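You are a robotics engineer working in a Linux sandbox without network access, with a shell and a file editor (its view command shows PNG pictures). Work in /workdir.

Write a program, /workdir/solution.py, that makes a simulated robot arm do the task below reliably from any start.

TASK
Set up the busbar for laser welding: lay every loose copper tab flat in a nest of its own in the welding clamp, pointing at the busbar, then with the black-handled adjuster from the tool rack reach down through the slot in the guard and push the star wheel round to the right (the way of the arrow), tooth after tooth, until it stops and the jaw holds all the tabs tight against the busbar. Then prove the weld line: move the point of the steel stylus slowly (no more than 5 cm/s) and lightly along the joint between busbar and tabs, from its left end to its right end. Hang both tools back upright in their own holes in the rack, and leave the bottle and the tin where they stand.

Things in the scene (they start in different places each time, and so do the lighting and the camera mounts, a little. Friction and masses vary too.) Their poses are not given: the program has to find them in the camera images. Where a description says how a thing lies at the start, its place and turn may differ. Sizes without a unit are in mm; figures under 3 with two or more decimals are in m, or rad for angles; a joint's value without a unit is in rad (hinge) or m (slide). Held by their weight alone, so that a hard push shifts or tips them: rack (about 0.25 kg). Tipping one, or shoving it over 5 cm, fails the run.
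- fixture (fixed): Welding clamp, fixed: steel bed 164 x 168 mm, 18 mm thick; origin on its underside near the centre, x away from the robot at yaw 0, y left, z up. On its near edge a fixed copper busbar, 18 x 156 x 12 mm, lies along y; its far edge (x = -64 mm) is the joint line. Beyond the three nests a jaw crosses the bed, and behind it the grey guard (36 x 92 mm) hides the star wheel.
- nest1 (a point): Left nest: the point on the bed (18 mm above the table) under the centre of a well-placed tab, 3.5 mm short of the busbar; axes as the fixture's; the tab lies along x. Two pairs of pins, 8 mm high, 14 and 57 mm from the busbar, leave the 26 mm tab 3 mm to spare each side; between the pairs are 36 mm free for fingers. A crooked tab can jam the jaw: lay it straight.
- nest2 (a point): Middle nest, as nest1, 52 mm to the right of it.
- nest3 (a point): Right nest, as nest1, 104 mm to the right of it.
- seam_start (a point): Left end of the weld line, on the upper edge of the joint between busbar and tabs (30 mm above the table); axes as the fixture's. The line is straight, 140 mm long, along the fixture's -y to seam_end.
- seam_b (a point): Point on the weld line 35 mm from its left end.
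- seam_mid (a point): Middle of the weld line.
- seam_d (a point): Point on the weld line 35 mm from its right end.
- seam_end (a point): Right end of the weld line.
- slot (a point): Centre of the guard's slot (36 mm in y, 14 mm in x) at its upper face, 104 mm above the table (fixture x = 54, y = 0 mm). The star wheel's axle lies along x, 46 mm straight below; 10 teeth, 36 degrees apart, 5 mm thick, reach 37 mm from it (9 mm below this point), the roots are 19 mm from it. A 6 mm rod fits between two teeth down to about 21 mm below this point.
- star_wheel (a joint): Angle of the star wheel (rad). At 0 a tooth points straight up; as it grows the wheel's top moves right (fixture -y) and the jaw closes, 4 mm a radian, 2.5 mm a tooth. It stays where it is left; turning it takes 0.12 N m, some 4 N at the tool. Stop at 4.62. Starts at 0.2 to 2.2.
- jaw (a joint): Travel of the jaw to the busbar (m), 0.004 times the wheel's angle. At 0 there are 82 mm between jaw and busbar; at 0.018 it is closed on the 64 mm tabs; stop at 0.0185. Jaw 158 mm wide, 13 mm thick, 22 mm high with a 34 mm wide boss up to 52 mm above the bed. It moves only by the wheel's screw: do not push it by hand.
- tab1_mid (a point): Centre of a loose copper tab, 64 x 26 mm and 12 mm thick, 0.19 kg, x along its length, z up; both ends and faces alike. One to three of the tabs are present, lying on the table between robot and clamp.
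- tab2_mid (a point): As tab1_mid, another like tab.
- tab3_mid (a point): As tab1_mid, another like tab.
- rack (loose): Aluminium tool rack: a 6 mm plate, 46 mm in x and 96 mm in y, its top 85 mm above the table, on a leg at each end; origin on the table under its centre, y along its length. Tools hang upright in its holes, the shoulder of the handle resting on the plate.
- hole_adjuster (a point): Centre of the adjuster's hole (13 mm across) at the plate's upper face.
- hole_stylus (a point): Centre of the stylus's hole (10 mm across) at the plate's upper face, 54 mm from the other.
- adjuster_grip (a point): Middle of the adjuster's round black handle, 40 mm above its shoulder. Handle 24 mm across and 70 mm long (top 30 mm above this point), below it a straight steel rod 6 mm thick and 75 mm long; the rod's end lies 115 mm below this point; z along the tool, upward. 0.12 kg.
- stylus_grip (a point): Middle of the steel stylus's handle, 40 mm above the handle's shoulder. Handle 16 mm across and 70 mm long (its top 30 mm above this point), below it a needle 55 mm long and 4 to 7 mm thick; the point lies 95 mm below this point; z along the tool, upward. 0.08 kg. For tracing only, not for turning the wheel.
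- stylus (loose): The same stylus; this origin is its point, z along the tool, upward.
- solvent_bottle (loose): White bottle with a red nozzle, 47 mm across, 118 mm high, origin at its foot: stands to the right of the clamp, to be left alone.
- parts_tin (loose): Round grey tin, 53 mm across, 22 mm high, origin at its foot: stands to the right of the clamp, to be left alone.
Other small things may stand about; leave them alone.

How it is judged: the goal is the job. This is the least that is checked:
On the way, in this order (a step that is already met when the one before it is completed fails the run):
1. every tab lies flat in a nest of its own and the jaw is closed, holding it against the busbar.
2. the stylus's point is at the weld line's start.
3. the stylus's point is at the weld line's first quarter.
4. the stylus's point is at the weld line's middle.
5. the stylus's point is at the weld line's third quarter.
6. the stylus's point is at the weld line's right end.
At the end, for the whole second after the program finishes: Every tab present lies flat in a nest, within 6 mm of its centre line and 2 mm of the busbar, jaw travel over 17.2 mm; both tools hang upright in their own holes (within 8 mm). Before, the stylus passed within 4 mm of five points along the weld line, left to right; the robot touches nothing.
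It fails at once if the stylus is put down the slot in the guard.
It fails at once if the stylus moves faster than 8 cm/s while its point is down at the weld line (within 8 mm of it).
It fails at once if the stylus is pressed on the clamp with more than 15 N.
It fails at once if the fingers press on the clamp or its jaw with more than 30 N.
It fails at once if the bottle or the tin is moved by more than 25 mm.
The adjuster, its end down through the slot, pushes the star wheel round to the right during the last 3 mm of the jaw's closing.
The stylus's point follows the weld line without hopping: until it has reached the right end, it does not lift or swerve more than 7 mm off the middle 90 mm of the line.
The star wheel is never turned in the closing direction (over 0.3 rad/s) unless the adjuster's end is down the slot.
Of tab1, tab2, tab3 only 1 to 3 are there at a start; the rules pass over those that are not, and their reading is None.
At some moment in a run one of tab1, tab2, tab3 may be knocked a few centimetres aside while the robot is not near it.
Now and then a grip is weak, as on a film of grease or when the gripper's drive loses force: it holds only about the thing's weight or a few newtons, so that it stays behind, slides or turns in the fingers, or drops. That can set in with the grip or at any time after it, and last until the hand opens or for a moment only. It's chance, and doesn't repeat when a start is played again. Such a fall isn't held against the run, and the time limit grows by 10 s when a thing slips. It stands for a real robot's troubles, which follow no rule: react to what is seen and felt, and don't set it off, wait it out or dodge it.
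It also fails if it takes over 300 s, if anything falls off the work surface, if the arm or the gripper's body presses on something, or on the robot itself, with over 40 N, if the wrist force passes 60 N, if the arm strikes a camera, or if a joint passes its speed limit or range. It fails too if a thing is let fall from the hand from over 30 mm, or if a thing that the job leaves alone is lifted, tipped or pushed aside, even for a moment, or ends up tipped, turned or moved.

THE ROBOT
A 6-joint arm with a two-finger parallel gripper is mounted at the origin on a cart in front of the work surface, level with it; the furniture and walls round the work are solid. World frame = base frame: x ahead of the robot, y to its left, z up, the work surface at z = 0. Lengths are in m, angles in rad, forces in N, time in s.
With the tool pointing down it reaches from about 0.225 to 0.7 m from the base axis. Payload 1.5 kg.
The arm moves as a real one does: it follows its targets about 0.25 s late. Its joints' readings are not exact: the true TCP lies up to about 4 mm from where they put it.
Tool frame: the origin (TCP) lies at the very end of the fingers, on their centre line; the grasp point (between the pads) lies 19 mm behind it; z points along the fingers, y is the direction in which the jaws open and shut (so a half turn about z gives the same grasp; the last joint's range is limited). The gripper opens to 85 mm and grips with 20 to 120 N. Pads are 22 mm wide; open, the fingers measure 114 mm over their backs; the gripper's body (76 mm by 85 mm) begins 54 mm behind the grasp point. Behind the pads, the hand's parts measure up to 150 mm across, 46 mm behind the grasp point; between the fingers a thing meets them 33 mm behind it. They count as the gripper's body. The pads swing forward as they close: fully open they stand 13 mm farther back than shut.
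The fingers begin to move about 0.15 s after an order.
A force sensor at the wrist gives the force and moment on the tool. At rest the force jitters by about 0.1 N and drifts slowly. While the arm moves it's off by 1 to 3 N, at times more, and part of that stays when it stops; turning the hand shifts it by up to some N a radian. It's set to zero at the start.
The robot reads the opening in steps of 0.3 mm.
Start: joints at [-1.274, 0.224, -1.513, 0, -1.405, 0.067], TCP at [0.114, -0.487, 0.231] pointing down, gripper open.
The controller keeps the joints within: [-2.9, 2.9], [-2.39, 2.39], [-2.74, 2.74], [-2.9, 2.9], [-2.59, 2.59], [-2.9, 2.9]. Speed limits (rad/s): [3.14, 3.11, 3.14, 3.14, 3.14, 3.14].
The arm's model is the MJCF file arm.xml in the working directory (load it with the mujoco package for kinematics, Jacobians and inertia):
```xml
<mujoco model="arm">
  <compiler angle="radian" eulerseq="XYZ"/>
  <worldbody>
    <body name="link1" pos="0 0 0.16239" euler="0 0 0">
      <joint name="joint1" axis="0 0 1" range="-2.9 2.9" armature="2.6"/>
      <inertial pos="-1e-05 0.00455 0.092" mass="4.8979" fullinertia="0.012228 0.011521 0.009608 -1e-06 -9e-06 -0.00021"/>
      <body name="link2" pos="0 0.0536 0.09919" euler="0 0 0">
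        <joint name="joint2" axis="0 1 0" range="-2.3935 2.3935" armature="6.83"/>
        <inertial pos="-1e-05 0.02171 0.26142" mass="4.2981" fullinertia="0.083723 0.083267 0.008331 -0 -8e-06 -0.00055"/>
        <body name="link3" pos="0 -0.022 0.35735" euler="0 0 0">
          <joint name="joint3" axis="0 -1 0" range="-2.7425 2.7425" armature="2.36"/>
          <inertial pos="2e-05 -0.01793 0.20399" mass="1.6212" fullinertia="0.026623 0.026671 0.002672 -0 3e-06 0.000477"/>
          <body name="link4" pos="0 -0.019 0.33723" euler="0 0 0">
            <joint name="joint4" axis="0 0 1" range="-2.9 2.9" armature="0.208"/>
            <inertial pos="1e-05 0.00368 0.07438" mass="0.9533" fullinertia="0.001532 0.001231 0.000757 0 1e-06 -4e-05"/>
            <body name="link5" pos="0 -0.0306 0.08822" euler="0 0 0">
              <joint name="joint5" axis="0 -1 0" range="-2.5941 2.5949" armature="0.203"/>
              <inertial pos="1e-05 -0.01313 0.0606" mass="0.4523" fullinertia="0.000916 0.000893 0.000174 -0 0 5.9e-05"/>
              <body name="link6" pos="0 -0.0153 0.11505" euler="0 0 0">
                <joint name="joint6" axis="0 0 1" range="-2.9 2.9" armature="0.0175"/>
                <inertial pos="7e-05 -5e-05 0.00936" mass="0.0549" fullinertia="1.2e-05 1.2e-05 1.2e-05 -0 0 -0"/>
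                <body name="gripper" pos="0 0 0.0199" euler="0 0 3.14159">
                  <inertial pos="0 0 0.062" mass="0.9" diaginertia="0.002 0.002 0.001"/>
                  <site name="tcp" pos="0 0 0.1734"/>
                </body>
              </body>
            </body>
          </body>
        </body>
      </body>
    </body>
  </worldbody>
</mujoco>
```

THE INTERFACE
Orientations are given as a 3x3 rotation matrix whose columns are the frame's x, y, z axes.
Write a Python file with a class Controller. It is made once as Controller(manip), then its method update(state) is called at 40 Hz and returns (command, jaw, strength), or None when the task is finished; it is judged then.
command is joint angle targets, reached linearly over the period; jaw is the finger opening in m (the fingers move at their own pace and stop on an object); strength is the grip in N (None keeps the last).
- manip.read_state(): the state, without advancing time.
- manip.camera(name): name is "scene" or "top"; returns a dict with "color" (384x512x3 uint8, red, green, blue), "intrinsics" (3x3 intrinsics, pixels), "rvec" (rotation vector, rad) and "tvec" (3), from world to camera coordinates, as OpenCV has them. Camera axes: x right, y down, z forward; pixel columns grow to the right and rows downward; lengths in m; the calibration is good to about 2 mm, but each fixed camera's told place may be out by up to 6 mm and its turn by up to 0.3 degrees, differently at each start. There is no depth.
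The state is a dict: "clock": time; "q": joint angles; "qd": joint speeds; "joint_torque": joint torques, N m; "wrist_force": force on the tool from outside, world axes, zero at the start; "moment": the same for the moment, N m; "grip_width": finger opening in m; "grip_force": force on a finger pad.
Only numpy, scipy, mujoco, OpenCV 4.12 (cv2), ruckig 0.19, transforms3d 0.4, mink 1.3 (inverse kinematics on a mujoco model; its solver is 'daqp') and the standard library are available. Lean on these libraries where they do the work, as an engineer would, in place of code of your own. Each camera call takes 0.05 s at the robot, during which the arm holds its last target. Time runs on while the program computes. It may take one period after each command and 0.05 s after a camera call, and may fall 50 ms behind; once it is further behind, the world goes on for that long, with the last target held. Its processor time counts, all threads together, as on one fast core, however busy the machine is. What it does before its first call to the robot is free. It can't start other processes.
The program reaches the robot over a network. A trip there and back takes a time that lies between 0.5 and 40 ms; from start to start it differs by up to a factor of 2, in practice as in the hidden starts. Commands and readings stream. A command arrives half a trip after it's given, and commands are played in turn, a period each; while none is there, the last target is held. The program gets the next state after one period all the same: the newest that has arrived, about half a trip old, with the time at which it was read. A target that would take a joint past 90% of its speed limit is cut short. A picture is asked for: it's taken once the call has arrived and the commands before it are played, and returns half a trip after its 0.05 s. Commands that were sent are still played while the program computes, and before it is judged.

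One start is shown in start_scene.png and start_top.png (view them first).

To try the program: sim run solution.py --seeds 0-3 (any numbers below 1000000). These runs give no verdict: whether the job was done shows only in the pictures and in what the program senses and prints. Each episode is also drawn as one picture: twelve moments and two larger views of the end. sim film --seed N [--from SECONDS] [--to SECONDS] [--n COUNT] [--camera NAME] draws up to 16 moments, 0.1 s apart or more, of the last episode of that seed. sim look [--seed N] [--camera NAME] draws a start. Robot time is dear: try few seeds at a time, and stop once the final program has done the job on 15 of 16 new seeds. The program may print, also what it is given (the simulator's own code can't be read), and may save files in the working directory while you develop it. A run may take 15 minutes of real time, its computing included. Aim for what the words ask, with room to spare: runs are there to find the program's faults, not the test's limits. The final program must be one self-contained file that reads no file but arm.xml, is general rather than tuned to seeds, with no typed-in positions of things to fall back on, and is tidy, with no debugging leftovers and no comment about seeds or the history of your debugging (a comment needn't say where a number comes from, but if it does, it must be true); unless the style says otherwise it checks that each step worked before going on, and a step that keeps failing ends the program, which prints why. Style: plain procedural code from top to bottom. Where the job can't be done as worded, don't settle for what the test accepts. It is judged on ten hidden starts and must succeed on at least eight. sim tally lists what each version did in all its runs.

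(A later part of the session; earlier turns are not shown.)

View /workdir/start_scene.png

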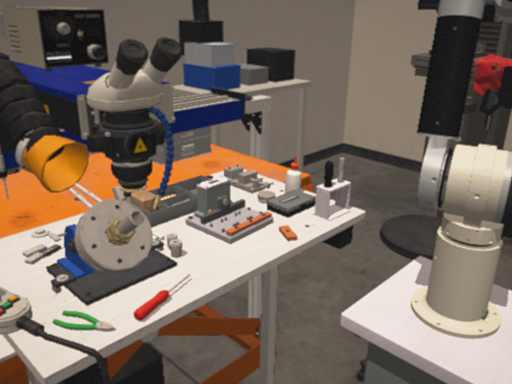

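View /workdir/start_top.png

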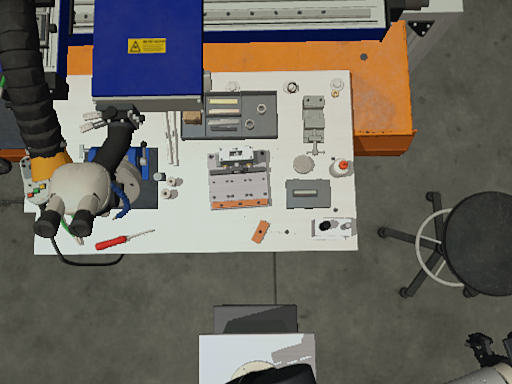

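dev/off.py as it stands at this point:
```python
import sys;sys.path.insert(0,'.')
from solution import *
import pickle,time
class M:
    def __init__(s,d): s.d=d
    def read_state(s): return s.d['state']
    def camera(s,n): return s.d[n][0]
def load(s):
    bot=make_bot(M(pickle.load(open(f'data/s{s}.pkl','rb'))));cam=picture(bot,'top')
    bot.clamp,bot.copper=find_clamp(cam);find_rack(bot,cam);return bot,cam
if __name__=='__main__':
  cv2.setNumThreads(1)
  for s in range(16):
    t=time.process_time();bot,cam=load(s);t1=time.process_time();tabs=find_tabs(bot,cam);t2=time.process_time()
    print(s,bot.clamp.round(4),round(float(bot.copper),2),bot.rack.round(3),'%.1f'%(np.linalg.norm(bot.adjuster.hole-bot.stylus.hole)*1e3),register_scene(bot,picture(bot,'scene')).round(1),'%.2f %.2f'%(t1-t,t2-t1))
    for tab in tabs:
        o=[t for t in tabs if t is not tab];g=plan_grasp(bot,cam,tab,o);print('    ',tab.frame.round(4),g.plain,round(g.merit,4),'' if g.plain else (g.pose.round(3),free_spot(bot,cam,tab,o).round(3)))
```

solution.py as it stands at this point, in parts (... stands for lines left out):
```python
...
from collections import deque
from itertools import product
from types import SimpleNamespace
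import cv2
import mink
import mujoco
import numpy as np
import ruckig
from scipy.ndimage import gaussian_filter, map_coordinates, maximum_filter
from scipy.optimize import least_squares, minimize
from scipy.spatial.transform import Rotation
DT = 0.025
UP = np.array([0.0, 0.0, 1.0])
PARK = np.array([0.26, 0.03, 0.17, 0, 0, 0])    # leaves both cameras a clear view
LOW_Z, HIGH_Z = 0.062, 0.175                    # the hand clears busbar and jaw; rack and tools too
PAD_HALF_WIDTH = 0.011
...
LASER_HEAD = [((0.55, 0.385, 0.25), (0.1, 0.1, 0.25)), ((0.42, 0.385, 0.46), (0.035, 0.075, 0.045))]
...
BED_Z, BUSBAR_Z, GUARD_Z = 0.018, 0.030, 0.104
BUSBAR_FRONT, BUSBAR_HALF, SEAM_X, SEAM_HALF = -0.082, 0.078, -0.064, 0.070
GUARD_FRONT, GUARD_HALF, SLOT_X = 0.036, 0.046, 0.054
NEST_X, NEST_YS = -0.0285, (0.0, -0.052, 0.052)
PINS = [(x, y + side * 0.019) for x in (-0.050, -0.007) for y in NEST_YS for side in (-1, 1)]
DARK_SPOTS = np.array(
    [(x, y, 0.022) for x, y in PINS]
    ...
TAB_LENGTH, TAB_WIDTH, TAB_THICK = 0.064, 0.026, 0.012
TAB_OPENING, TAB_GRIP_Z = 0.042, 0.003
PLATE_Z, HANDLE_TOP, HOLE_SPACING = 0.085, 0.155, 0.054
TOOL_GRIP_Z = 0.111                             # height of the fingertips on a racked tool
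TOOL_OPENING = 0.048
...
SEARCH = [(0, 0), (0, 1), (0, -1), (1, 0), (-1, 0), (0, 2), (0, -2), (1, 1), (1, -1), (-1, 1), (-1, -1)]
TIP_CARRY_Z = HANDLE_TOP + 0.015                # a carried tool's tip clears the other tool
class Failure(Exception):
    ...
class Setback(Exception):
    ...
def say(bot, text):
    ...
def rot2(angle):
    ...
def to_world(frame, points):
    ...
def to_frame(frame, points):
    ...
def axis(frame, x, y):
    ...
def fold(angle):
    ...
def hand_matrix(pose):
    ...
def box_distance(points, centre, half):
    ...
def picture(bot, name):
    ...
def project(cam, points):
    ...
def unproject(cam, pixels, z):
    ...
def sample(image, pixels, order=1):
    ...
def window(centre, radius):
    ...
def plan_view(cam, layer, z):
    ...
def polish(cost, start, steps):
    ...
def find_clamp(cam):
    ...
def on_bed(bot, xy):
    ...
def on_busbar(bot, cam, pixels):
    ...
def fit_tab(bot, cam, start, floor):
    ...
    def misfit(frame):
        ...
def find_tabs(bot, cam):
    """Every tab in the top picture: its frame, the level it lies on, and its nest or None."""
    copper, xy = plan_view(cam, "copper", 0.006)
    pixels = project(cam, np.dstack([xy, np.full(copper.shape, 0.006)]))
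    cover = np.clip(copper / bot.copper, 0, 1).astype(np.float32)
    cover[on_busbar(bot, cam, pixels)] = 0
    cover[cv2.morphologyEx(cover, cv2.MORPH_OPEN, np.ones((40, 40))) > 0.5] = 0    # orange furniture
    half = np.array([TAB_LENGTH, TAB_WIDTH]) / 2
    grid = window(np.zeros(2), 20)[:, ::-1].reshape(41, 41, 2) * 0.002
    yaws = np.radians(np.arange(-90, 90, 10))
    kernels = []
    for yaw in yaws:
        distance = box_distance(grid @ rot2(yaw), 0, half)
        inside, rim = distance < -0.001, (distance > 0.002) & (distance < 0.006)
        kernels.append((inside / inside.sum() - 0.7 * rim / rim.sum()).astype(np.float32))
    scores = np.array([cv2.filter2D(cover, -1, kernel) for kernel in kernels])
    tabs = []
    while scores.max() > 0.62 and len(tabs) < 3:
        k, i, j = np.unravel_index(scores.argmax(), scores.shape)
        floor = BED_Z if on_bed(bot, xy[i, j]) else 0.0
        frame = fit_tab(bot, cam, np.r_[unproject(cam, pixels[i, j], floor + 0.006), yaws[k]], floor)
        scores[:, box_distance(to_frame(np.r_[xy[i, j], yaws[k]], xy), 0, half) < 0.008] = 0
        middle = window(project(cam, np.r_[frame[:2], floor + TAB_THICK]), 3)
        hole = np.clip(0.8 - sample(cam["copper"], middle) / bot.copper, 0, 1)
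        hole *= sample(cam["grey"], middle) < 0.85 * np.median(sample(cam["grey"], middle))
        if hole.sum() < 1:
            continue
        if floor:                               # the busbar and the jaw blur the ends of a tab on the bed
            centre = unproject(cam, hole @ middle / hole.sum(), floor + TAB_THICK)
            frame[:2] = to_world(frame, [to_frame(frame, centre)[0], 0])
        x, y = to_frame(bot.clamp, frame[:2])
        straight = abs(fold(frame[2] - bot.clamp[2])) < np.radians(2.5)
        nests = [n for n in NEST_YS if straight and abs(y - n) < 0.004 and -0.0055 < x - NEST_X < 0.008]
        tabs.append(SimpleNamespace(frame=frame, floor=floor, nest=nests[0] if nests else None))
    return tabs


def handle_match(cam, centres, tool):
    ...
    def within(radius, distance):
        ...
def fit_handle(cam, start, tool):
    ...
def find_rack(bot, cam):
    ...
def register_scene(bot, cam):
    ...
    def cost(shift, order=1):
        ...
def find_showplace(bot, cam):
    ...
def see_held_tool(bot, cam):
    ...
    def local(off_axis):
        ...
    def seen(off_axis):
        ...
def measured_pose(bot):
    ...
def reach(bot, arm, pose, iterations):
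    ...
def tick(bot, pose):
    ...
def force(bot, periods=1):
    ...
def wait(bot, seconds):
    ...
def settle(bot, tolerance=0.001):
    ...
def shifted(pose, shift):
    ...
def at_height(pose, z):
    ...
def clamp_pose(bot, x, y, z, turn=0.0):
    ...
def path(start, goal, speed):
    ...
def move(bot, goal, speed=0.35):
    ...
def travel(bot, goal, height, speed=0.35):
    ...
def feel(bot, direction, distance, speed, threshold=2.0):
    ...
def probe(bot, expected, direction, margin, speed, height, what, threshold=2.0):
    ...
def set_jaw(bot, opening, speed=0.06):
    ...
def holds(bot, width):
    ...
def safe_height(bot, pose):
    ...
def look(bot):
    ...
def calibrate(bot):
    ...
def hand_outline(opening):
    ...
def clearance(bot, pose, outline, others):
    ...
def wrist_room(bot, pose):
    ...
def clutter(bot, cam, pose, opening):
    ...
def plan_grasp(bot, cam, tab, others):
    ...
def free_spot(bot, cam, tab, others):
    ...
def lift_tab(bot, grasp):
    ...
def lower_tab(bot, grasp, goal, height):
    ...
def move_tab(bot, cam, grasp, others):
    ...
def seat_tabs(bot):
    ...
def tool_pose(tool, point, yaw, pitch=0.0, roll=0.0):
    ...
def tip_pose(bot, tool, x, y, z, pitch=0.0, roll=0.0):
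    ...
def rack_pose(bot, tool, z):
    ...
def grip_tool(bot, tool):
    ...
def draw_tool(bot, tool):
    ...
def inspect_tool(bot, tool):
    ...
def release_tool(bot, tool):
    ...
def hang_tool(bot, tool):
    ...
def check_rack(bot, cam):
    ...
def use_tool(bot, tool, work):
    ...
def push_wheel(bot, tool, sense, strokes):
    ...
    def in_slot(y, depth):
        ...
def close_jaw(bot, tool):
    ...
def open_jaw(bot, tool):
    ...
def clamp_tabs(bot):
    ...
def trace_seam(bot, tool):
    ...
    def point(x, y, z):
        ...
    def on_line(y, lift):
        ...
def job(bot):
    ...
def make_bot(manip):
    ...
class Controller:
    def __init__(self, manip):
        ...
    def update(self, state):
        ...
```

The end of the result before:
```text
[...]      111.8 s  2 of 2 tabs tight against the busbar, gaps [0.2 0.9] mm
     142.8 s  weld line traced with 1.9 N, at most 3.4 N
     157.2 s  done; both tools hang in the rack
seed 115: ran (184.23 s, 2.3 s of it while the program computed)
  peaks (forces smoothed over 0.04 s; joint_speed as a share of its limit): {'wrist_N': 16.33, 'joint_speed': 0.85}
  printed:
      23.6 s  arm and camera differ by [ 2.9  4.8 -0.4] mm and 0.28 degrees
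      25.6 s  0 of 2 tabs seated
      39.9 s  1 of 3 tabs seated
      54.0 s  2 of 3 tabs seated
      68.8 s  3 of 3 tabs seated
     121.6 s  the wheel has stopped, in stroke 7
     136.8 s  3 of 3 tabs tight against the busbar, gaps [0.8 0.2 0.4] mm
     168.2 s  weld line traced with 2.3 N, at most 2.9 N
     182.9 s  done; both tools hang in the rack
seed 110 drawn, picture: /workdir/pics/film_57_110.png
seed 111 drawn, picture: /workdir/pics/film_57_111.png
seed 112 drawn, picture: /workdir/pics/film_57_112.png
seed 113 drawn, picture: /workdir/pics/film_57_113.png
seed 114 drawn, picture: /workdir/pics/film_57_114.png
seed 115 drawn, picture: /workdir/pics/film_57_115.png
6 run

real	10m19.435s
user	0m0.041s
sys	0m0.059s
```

```bash
cd /workdir && sim film --seed 115 --from 0 --to 55 --n 12 --camera top; sim look --seed 115 --camera top; sim film --seed 112 --from 52 --to 82 --n 12 --camera top; ls dev; cat dev/grab.py 2>/dev/null
```

```text
picture: /workdir/pics/part_9_115.png
picture: /workdir/pics/look_1.png
picture: /workdir/pics/part_10_112.png
ed.py
exp1.py
exp2.py
grab.py
inj.py
injA.py
injB.py
insp.py
mont.py
nest.py
off.py
ortho.py
pe.py
pl.py
plot.py
run.py
runA.py
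runB.py
snap.py
t1.py
t2.py
t3.py
t4.py
t5.py
t6.py
t7.py
v1.py
v2.py
v3.py
v4.py
v5.py
vis.py
vis2.py
wrap.py
import numpy as np, pickle, time, os
class Controller:
    def __init__(s, manip):
        s.m=manip
        d={n:[manip.camera(n) for _ in range(3)] for n in ('top','scene')}
        d['state']=manip.read_state()
        k=len([f for f in os.listdir('/workdir/data') if f.startswith('g')])
        pickle.dump(d,open('/workdir/data/g%d_%d.pkl'%(time.time()*1000,os.getpid()),'wb'))


    def update(s,st): return None
```

View /workdir/pics/part_9_115.png

View /workdir/pics/look_1.png

View /workdir/pics/part_10_112.png

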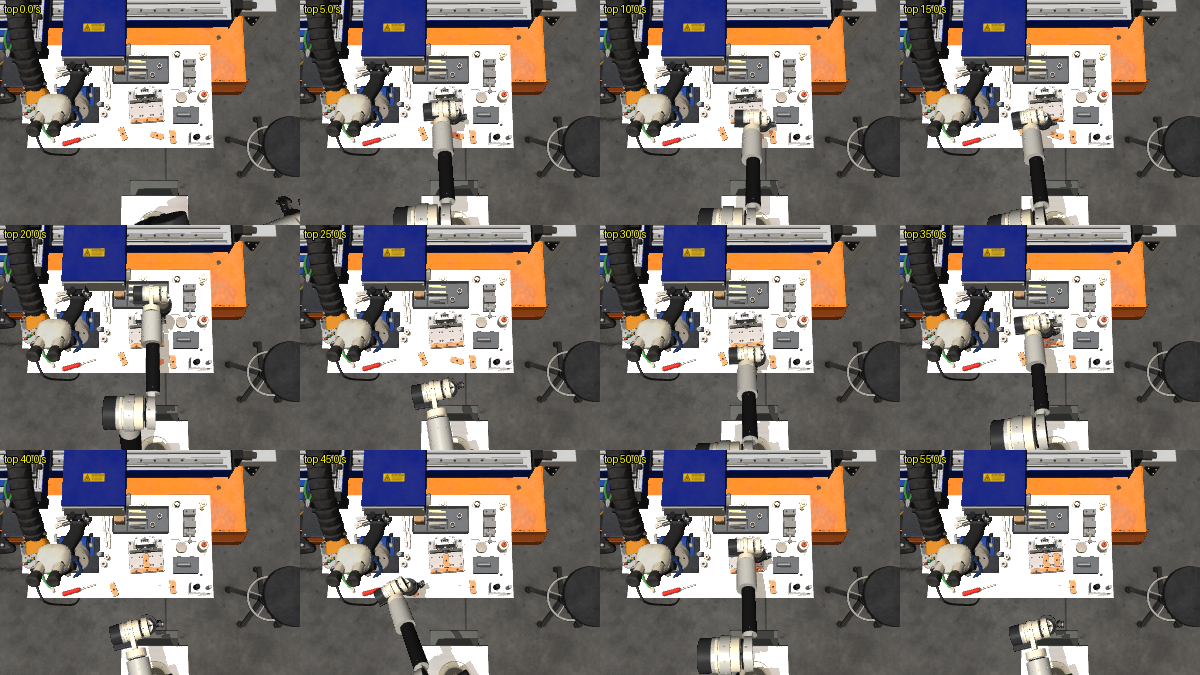

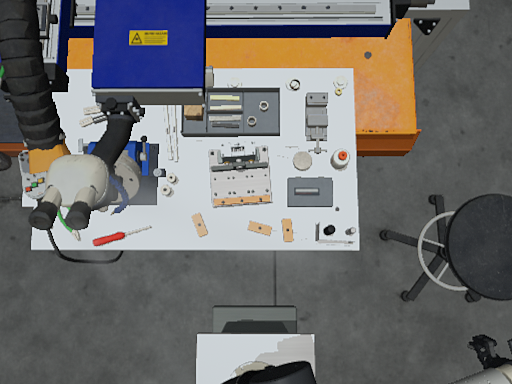

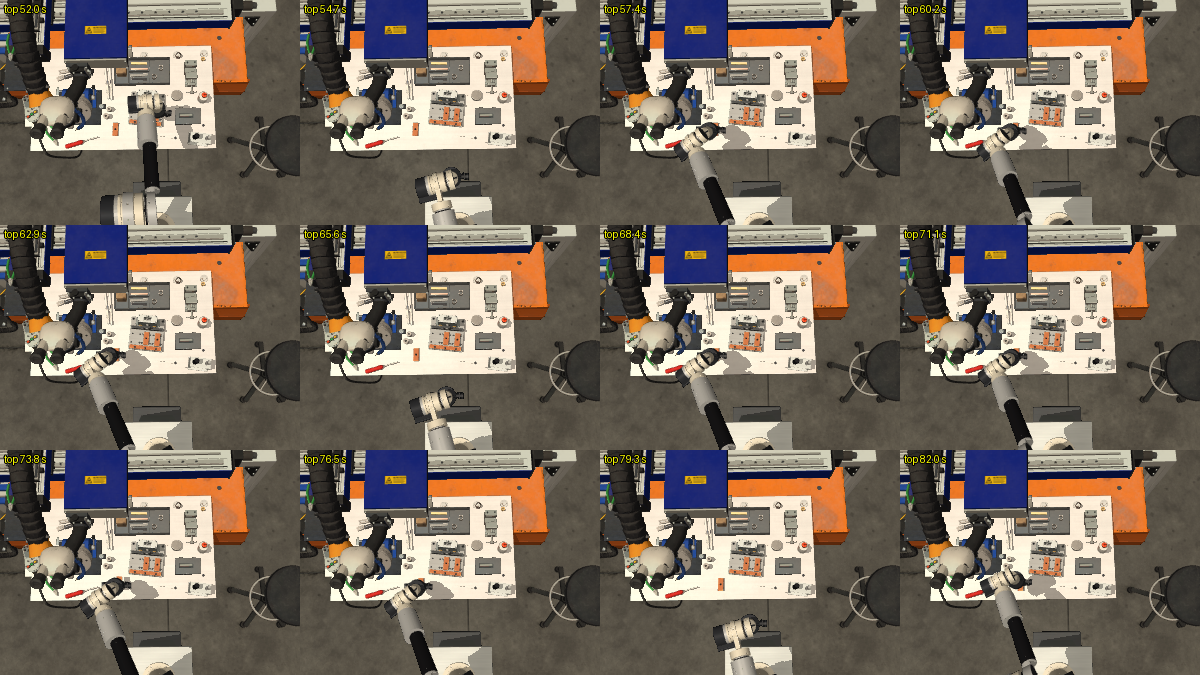

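```bash
cd /workdir && rm -f data/g*.pkl; sed -i "s/for _ in range(3)/for _ in range(2 if n=='top' else 1)/" dev/grab.py && sim run dev/grab.py --seeds 115 | tail -2 && mv data/g*.pkl data/s115.pkl && time sim run dev/grab.py --seeds 200-247 | tail -2; ls data/g*.pkl | wc -l
```

```text
  peaks (forces smoothed over 0.04 s; joint_speed as a share of its limit): {'wrist_N': 0.02, 'joint_speed': 0.0}
1 run
  peaks (forces smoothed over 0.04 s; joint_speed as a share of its limit): {'wrist_N': 0.02, 'joint_speed': 0.0}
48 run
48

real	1m55.526s
user	0m0.043s
sys	0m0.012s
```

```bash
cd /workdir && cat > dev/t8.py <<'EOF'
import sys;sys.path.insert(0,'.');sys.path.insert(0,'dev')
import solution,glob,pickle,inspect
from solution import *
from off import M
src=inspect.getsource(find_tabs).replace("scores.max() > 0.62 and len(tabs) < 3","scores.max() > 0.35").replace("        floor = BED_Z if","        sc=scores.max()\n        floor = BED_Z if").replace("        if hole.sum() < 1:\n            continue\n","        gs=sample(cam['grey'],middle);OUT.append((round(float(sc),2),round(float(hole.sum()),1),round(float(gs.min()/np.median(gs)),2),round(float(np.median(sample(cam['copper'],middle))/bot.copper),2),frame[:2].round(2).tolist()))\n        if hole.sum()<1 or sc<0.62: continue\n")
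OUT=[];exec(src)
cv2.setNumThreads(1)
for f in ['data/s115.pkl']+sorted(glob.glob('data/g*.pkl')):
    bot=make_bot(M(pickle.load(open(f,'rb'))));cam=picture(bot,'top');OUT.clear()
    try:
        bot.clamp,bot.copper=find_clamp(cam);n=len(find_tabs(bot,cam));find_rack(bot,cam)
    except Failure as e: print(f,e);continue
    print(f[-9:-4],n,'cu %.2f white %d'%(bot.copper,cam['white']),'%.1f'%(np.linalg.norm(bot.adjuster.hole-bot.stylus.hole)*1e3),OUT)
EOF
python dev/t8.py
```

```text
/s115 2 cu 0.28 white 210 55.2 [(0.86, 3.0, 0.24, 0.91, [0.43, -0.09]), (0.74, 4.0, 0.41, 0.79, [0.43, -0.01]), (0.59, 4.8, 0.62, 0.61, [0.44, 0.15]), (0.43, 0.0, 0.51, 0.55, [0.63, -0.25])]
_3255 1 cu 0.34 white 195 53.8 [(0.95, 2.0, 0.09, 1.01, [0.42, 0.04]), (0.66, 0.0, 0.96, 1.75, [0.67, -0.31]), (0.61, 0.0, 0.66, 1.74, [0.66, -0.29]), (0.54, 0.0, 0.68, 1.38, [0.72, -0.29]), (0.54, 1.1, 0.31, 1.72, [0.71, -0.31]), (0.51, 0.0, 0.97, 1.77, [0.67, -0.29])]
_3250 3 cu 0.34 white 199 55.0 [(0.95, 3.2, 0.18, 1.01, [0.43, -0.01]), (0.93, 2.6, 0.17, 1.04, [0.42, 0.18]), (0.92, 1.8, 0.19, 1.01, [0.43, 0.08]), (0.42, 2.0, 0.28, 0.12, [0.62, -0.24])]
_3253 1 cu 0.33 white 197 54.5 [(0.89, 2.7, 0.26, 0.97, [0.42, -0.08]), (0.38, 5.2, 0.3, 0.05, [0.61, -0.22])]
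_3251 2 cu 0.34 white 202 55.3 [(0.96, 1.8, 0.1, 1.02, [0.45, 0.24]), (0.91, 2.7, 0.15, 0.96, [0.43, -0.04]), (0.38, 0.7, 0.41, 1.09, [0.63, -0.22])]
_3283 1 cu 0.34 white 212 54.6 [(0.93, 2.3, 0.14, 1.01, [0.45, 0.02]), (0.39, 3.5, 0.31, -0.0, [0.65, -0.28])]
_3286 2 cu 0.36 white 188 54.5 [(0.96, 1.7, 0.07, 1.01, [0.51, 0.17]), (0.94, 3.2, 0.1, 1.0, [0.45, -0.0]), (0.66, 0.0, 0.98, 1.69, [0.67, -0.3]), (0.58, 0.0, 0.97, 1.68, [0.67, -0.32]), (0.54, 0.8, 0.3, 1.6, [0.71, -0.32]), (0.53, 0.0, 0.74, 1.33, [0.72, -0.3]), (0.38, 13.1, 0.56, 0.01, [0.63, -0.29])]
_3289 2 cu 0.27 white 203 53.8 [(0.92, 3.4, 0.38, 0.99, [0.48, 0.17]), (0.91, 3.0, 0.36, 1.0, [0.43, 0.01]), (0.39, 0.0, 0.69, 0.8, [0.62, -0.24])]
_3292 1 cu 0.34 white 193 55.2 [(0.94, 1.8, 0.05, 1.01, [0.45, 0.21]), (0.66, 0.0, 0.77, 1.75, [0.67, -0.32]), (0.58, 0.0, 0.77, 1.73, [0.67, -0.31]), (0.54, 0.0, 0.37, 1.76, [0.71, -0.31]), (0.47, 1.8, 0.15, 0.1, [0.65, -0.29]), (0.47, 1.2, 0.37, 1.72, [0.71, -0.32])]
_3315 3 cu 0.32 white 210 54.1 [(0.93, 2.1, 0.22, 1.0, [0.43, -0.03]), (0.92, 2.2, 0.26, 0.95, [0.42, 0.07]), (0.9, 2.7, 0.29, 0.93, [0.43, 0.2]), (0.65, 0.0, 0.94, 1.93, [0.68, -0.32]), (0.55, 0.0, 0.55, 1.69, [0.71, -0.32]), (0.52, 0.0, 0.96, 1.95, [0.68, -0.3]), (0.45, 0.0, 0.55, 1.88, [0.71, -0.3]), (0.4, 3.6, 0.21, 0.05, [0.66, -0.26])]
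_3321 3 cu 0.35 white 201 54.7 [(0.95, 2.1, 0.32, 1.03, [0.42, 0.23]), (0.93, 3.0, 0.34, 1.0, [0.45, 0.11]), (0.91, 2.7, 0.42, 0.98, [0.44, -0.01]), (0.42, 1.3, 0.43, 0.17, [0.61, -0.25])]
_3318 2 cu 0.29 white 189 54.7 [(0.94, 3.3, 0.33, 1.05, [0.42, 0.23]), (0.93, 3.7, 0.41, 1.0, [0.43, -0.0]), (0.64, 0.0, 0.89, 1.22, [0.67, -0.33]), (0.56, 0.0, 0.9, 1.16, [0.67, -0.31]), (0.54, 1.1, 0.48, 1.55, [0.71, -0.33]), (0.5, 0.0, 0.57, 1.43, [0.71, -0.31]), (0.39, 0.9, 0.62, 0.11, [0.66, -0.26])]
_3329 3 cu 0.34 white 204 54.9 [(0.95, 3.2, 0.1, 1.01, [0.42, 0.24]), (0.95, 2.0, 0.1, 1.01, [0.43, -0.06]), (0.91, 2.6, 0.09, 1.02, [0.43, 0.02]), (0.66, 0.0, 0.97, 1.72, [0.67, -0.31]), (0.58, 0.0, 0.89, 1.72, [0.67, -0.32]), (0.54, 0.8, 0.44, 1.59, [0.71, -0.32]), (0.53, 0.0, 0.77, 1.59, [0.71, -0.31]), (0.44, 2.5, 0.22, 0.0, [0.65, -0.28])]
_3342 1 cu 0.29 white 190 54.9 [(0.94, 3.2, 0.29, 1.05, [0.42, 0.23]), (0.65, 0.0, 0.94, 1.57, [0.67, -0.32]), (0.62, 0.0, 0.97, 1.46, [0.67, -0.31]), (0.54, 0.0, 0.59, 1.53, [0.72, -0.31]), (0.54, 1.6, 0.4, 1.68, [0.71, -0.32]), (0.42, 3.1, 0.23, 0.0, [0.65, -0.28]), (0.35, 3.3, 0.58, 0.05, [0.64, -0.24])]
_3351 1 cu 0.28 white 199 54.8 [(0.95, 3.3, 0.41, 1.06, [0.46, 0.26]), (0.65, 0.0, 0.96, 1.35, [0.67, -0.32]), (0.55, 0.4, 0.56, 1.68, [0.71, -0.32]), (0.52, 0.0, 0.96, 1.3, [0.67, -0.3]), (0.46, 0.0, 0.49, 1.65, [0.71, -0.3])]
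_3354 1 cu 0.25 white 211 55.4 [(0.9, 3.5, 0.48, 0.97, [0.46, -0.03])]
_3362 1 cu 0.34 white 205 55.4 [(0.96, 3.2, 0.2, 1.03, [0.46, 0.23]), (0.65, 0.0, 0.94, 1.64, [0.67, -0.3]), (0.57, 0.0, 0.97, 1.66, [0.67, -0.32]), (0.55, 0.0, 0.62, 1.69, [0.71, -0.3]), (0.47, 1.6, 0.42, 1.55, [0.71, -0.32]), (0.4, 1.4, 0.38, 0.08, [0.62, -0.23])]
_3375 3 cu 0.37 white 204 54.9 [(0.95, 3.2, 0.16, 1.02, [0.42, 0.21]), (0.95, 2.5, 0.18, 1.01, [0.44, 0.08]), (0.93, 2.6, 0.18, 1.02, [0.42, -0.0]), (0.65, 0.0, 0.94, 1.6, [0.68, -0.32]), (0.62, 0.0, 0.94, 1.6, [0.68, -0.3]), (0.54, 0.0, 0.67, 1.38, [0.72, -0.3]), (0.46, 1.3, 0.36, 1.53, [0.71, -0.32]), (0.39, 1.7, 0.44, 0.1, [0.63, -0.24])]
_3383 1 cu 0.32 white 208 54.4 [(0.94, 2.4, 0.26, 1.01, [0.42, -0.05]), (0.59, 2.0, 0.8, 0.98, [0.7, -0.29]), (0.48, 0.9, 0.81, 0.91, [0.7, -0.31]), (0.35, 1.4, 0.77, 0.94, [0.66, -0.31])]
_3386 3 cu 0.38 white 202 54.6 [(0.91, 1.5, 0.08, 1.01, [0.43, -0.1]), (0.9, 2.0, 0.08, 0.97, [0.42, 0.21]), (0.9, 1.8, 0.07, 0.97, [0.43, 0.05]), (0.67, 0.0, 0.96, 1.63, [0.67, -0.32]), (0.56, 0.0, 0.94, 1.63, [0.67, -0.31]), (0.55, 0.0, 0.52, 1.6, [0.71, -0.32]), (0.47, 0.0, 0.62, 1.43, [0.72, -0.31]), (0.39, 2.2, 0.21, 0.09, [0.62, -0.24])]
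_3389 1 cu 0.25 white 204 54.5 [(0.67, 4.3, 0.69, 0.74, [0.43, -0.02]), (0.65, 0.0, 0.97, 1.47, [0.67, -0.31]), (0.54, 0.0, 0.63, 1.58, [0.72, -0.3]), (0.5, 0.0, 0.97, 1.42, [0.67, -0.3]), (0.4, 6.7, 0.43, 0.11, [0.61, -0.23]), (0.4, 1.6, 0.48, 1.91, [0.71, -0.32])]
_3407 3 cu 0.27 white 210 55.7 [(0.95, 2.8, 0.44, 1.02, [0.42, 0.1]), (0.94, 3.0, 0.44, 1.01, [0.44, -0.01]), (0.92, 3.0, 0.41, 1.05, [0.41, 0.18]), (0.6, 0.0, 0.97, 0.95, [0.68, -0.32]), (0.54, 1.1, 0.53, 1.37, [0.72, -0.32]), (0.47, 0.0, 0.59, 1.46, [0.71, -0.3]), (0.42, 0.0, 0.97, 0.87, [0.68, -0.3]), (0.4, 1.3, 0.65, 0.07, [0.61, -0.26])]
_3415 1 cu 0.28 white 195 54.7 [(0.9, 3.5, 0.44, 0.95, [0.43, 0.14]), (0.66, 0.0, 0.97, 1.56, [0.67, -0.32]), (0.55, 0.5, 0.48, 1.77, [0.71, -0.32]), (0.54, 0.0, 0.98, 1.5, [0.67, -0.3]), (0.47, 0.0, 0.66, 1.42, [0.72, -0.3]), (0.38, 1.1, 0.35, 0.04, [0.62, -0.24])]
_3418 1 cu 0.27 white 194 54.3 [(0.94, 3.1, 0.49, 1.03, [0.53, 0.19]), (0.61, 0.0, 0.97, 1.2, [0.68, -0.32]), (0.54, 0.7, 0.57, 1.47, [0.71, -0.32]), (0.5, 0.7, 0.71, 0.76, [0.66, -0.29]), (0.49, 0.0, 0.93, 0.96, [0.69, -0.3])]
_3431 2 cu 0.34 white 205 55.0 [(0.95, 2.1, 0.12, 1.0, [0.45, -0.04]), (0.94, 2.9, 0.1, 1.01, [0.42, 0.18]), (0.66, 0.0, 0.97, 1.62, [0.67, -0.31]), (0.65, 0.0, 0.97, 1.62, [0.67, -0.3]), (0.54, 0.8, 0.46, 1.64, [0.71, -0.31]), (0.54, 0.0, 0.78, 1.65, [0.72, -0.3]), (0.38, 0.0, 0.5, 1.55, [0.63, -0.24])]
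_3440 2 cu 0.29 white 205 55.0 [(0.93, 3.9, 0.48, 0.99, [0.42, -0.06]), (0.91, 3.9, 0.5, 0.96, [0.49, -0.01]), (0.63, 0.0, 0.98, 1.01, [0.67, -0.31]), (0.55, 0.1, 0.58, 1.46, [0.71, -0.31]), (0.47, 0.1, 0.56, 1.49, [0.71, -0.3]), (0.46, 0.0, 0.97, 0.94, [0.67, -0.3]), (0.39, 1.3, 0.55, 0.11, [0.62, -0.24])]
_3443 2 cu 0.32 white 197 54.3 [(0.97, 2.7, 0.29, 1.06, [0.55, 0.17]), (0.93, 2.8, 0.31, 0.97, [0.44, 0.1]), (0.66, 0.0, 0.96, 1.96, [0.67, -0.32]), (0.64, 0.0, 0.94, 2.0, [0.67, -0.3]), (0.54, 0.8, 0.34, 1.9, [0.71, -0.32]), (0.52, 0.0, 0.34, 1.92, [0.71, -0.3]), (0.41, 3.8, 0.15, 0.09, [0.66, -0.25])]
_3456 3 cu 0.32 white 198 54.8 [(0.94, 3.5, 0.46, 1.0, [0.45, -0.04]), (0.93, 3.9, 0.41, 1.02, [0.45, 0.17]), (0.91, 2.9, 0.42, 1.01, [0.44, 0.07]), (0.43, 2.6, 0.54, 0.19, [0.66, -0.25])]
_3464 3 cu 0.27 white 200 55.1 [(0.93, 3.1, 0.42, 1.03, [0.42, -0.08]), (0.92, 3.2, 0.4, 1.02, [0.42, 0.08]), (0.91, 3.5, 0.46, 0.99, [0.47, 0.18]), (0.65, 0.0, 0.98, 1.21, [0.67, -0.32]), (0.6, 0.0, 0.97, 1.17, [0.66, -0.31]), (0.54, 0.6, 0.56, 1.54, [0.7, -0.32]), (0.52, 0.0, 0.94, 1.06, [0.72, -0.31]), (0.39, 2.5, 0.59, 0.05, [0.62, -0.25])]
_3467 2 cu 0.30 white 204 55.2 [(0.95, 3.2, 0.46, 1.01, [0.43, -0.05]), (0.95, 2.7, 0.42, 1.04, [0.44, 0.19]), (0.4, 2.1, 0.46, 0.08, [0.61, -0.25])]
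_3475 2 cu 0.29 white 207 54.4 [(0.95, 2.9, 0.28, 1.0, [0.41, 0.13]), (0.93, 2.7, 0.27, 1.01, [0.42, -0.07]), (0.68, 0.0, 0.85, 1.34, [0.65, -0.29]), (0.64, 0.0, 0.97, 1.51, [0.67, -0.31]), (0.54, 0.5, 0.5, 1.62, [0.71, -0.31]), (0.49, 0.0, 0.97, 1.47, [0.67, -0.3]), (0.48, 0.0, 0.77, 1.56, [0.71, -0.3])]
_3488 3 cu 0.33 white 207 54.8 [(0.96, 2.1, 0.2, 0.99, [0.43, 0.08]), (0.95, 2.9, 0.19, 1.02, [0.42, 0.17]), (0.93, 2.6, 0.23, 0.97, [0.43, -0.01]), (0.65, 0.0, 0.96, 1.89, [0.68, -0.3]), (0.57, 0.0, 0.96, 1.89, [0.68, -0.32]), (0.55, 0.8, 0.32, 1.6, [0.72, -0.32]), (0.5, 0.0, 0.67, 1.74, [0.72, -0.3]), (0.4, 1.0, 0.27, 0.08, [0.63, -0.25]), (0.35, 6.2, 0.54, 0.1, [0.65, -0.23]), (0.35, 0.7, 0.82, -0.03, [0.65, -0.27])]
_3491 3 cu 0.28 white 206 55.0 [(0.95, 3.2, 0.42, 1.0, [0.42, 0.15]), (0.95, 2.7, 0.4, 1.01, [0.43, 0.03]), (0.89, 2.7, 0.41, 1.01, [0.46, -0.09]), (0.39, 2.3, 0.53, 0.06, [0.66, -0.26])]
_3504 1 cu 0.34 white 215 54.1 [(0.92, 3.0, 0.34, 1.0, [0.43, -0.02]), (0.41, 0.0, 0.45, 1.06, [0.63, -0.25])]
_3512 1 cu 0.34 white 189 53.8 [(0.94, 2.7, 0.06, 1.07, [0.42, -0.05]), (0.67, 0.0, 0.97, 1.81, [0.67, -0.31]), (0.61, 0.0, 0.97, 1.8, [0.67, -0.29]), (0.54, 0.0, 0.64, 1.25, [0.72, -0.29]), (0.47, 0.0, 0.64, 1.59, [0.65, -0.28]), (0.46, 1.0, 0.48, 1.7, [0.71, -0.31])]
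_3520 3 cu 0.35 white 200 55.1 [(0.92, 2.9, 0.11, 0.96, [0.42, 0.18]), (0.92, 2.6, 0.11, 0.96, [0.43, 0.05]), (0.89, 2.5, 0.12, 0.97, [0.43, -0.08]), (0.66, 0.0, 0.49, 1.7, [0.67, -0.31]), (0.58, 0.0, 0.97, 1.7, [0.67, -0.33]), (0.54, 1.1, 0.38, 1.64, [0.71, -0.32]), (0.49, 0.0, 0.41, 1.68, [0.71, -0.31]), (0.38, 3.6, 0.29, 0.02, [0.62, -0.23])]
_3528 2 cu 0.30 white 196 53.6 [(0.94, 3.4, 0.36, 1.0, [0.43, 0.08]), (0.93, 3.2, 0.32, 1.02, [0.44, -0.03]), (0.41, 0.5, 0.4, 0.06, [0.64, -0.24])]
_3544 1 cu 0.33 white 211 54.7 [(0.95, 2.5, 0.2, 1.0, [0.42, 0.23]), (0.66, 0.0, 0.88, 1.75, [0.67, -0.3]), (0.65, 0.0, 0.94, 1.72, [0.67, -0.32]), (0.54, 0.0, 0.58, 1.77, [0.7, -0.3]), (0.54, 0.8, 0.41, 1.69, [0.71, -0.32]), (0.39, 0.4, 0.47, 0.04, [0.61, -0.23])]
_3536 1 cu 0.29 white 216 54.7 [(0.93, 1.9, 0.29, 0.99, [0.42, 0.01]), (0.66, 0.0, 0.89, 2.24, [0.68, -0.32]), (0.57, 0.0, 0.91, 2.24, [0.68, -0.31]), (0.55, 0.0, 0.47, 1.97, [0.72, -0.32]), (0.48, 0.0, 0.65, 2.02, [0.72, -0.31]), (0.44, 0.7, 0.49, 0.17, [0.64, -0.23])]
_3547 1 cu 0.35 white 191 53.0 [(0.92, 2.4, 0.12, 1.0, [0.45, 0.24]), (0.66, 0.0, 0.94, 1.77, [0.66, -0.32]), (0.57, 0.0, 0.97, 1.76, [0.66, -0.3]), (0.55, 0.0, 0.52, 1.7, [0.7, -0.31]), (0.48, 0.0, 0.7, 1.1, [0.71, -0.3]), (0.4, 2.8, 0.26, 0.02, [0.6, -0.24])]
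_3560 2 cu 0.34 white 215 54.4 [(0.94, 1.7, 0.24, 1.07, [0.54, 0.17]), (0.91, 2.8, 0.35, 0.94, [0.42, -0.09]), (0.66, 0.0, 0.95, 1.9, [0.68, -0.31]), (0.58, 0.0, 0.94, 1.9, [0.68, -0.33]), (0.55, 0.0, 0.23, 1.78, [0.71, -0.31]), (0.47, 1.6, 0.37, 1.76, [0.71, -0.33]), (0.42, 3.6, 0.25, 0.15, [0.66, -0.25])]
_3568 1 cu 0.33 white 194 54.2 [(0.96, 2.1, 0.21, 1.01, [0.43, -0.04]), (0.66, 0.0, 0.94, 1.83, [0.67, -0.32]), (0.57, 0.0, 0.94, 1.8, [0.67, -0.31]), (0.54, 0.0, 0.46, 1.55, [0.71, -0.31]), (0.47, 1.2, 0.43, 1.75, [0.7, -0.32]), (0.4, 5.3, 0.1, 0.0, [0.63, -0.29])]
_3576 3 cu 0.35 white 197 54.8 [(0.93, 2.4, 0.11, 1.01, [0.42, 0.26]), (0.93, 2.1, 0.1, 0.99, [0.44, -0.07]), (0.92, 2.9, 0.11, 1.0, [0.47, 0.15]), (0.67, 0.0, 0.95, 1.63, [0.67, -0.32]), (0.59, 0.0, 0.95, 1.65, [0.67, -0.3]), (0.55, 0.0, 0.68, 1.66, [0.71, -0.3]), (0.47, 1.7, 0.43, 1.59, [0.71, -0.32]), (0.39, 1.6, 0.39, 0.08, [0.61, -0.22])]
_3579 2 cu 0.32 white 212 54.9 [(0.95, 2.7, 0.34, 1.03, [0.53, -0.01]), (0.91, 2.9, 0.3, 0.97, [0.43, -0.05]), (0.65, 0.0, 0.94, 1.96, [0.67, -0.32]), (0.6, 0.0, 0.96, 1.95, [0.67, -0.3]), (0.54, 0.8, 0.34, 1.85, [0.71, -0.32]), (0.51, 0.0, 0.29, 1.91, [0.71, -0.3]), (0.41, 1.4, 0.27, 0.1, [0.62, -0.26])]
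_3592 2 cu 0.27 white 205 54.5 [(0.93, 2.9, 0.37, 0.98, [0.43, 0.15]), (0.89, 3.3, 0.43, 0.96, [0.44, 0.05]), (0.66, 0.0, 0.96, 2.31, [0.67, -0.32]), (0.61, 0.0, 0.95, 2.35, [0.67, -0.3]), (0.54, 1.1, 0.41, 2.14, [0.71, -0.32]), (0.53, 0.0, 0.5, 2.18, [0.71, -0.3]), (0.43, 4.9, 0.28, 0.07, [0.61, -0.23])]
_3600 3 cu 0.37 white 210 53.9 [(0.91, 3.2, 0.38, 1.0, [0.42, 0.03]), (0.91, 2.6, 0.34, 1.01, [0.46, 0.21]), (0.91, 2.8, 0.38, 0.99, [0.44, -0.1]), (0.39, 1.0, 0.39, 0.18, [0.62, -0.24])]
_3608 2 cu 0.28 white 209 54.5 [(0.95, 3.5, 0.52, 1.04, [0.44, 0.24]), (0.95, 3.3, 0.51, 1.05, [0.43, -0.07]), (0.6, 0.0, 0.97, 1.22, [0.68, -0.32]), (0.54, 0.4, 0.58, 1.56, [0.71, -0.32]), (0.5, 0.0, 0.98, 1.14, [0.67, -0.3]), (0.44, 0.0, 0.72, 1.57, [0.72, -0.3]), (0.41, 2.8, 0.61, 0.16, [0.63, -0.25])]
_3611 2 cu 0.33 white 197 54.7 [(0.93, 3.3, 0.4, 1.0, [0.48, 0.16]), (0.92, 3.6, 0.38, 1.0, [0.44, -0.02]), (0.39, 3.8, 0.28, 0.04, [0.64, -0.26])]
_3624 2 cu 0.34 white 203 54.9 [(0.94, 3.2, 0.2, 1.0, [0.43, -0.03]), (0.92, 1.6, 0.11, 1.0, [0.45, 0.07]), (0.38, 3.6, 0.22, 0.03, [0.62, -0.24])]
```

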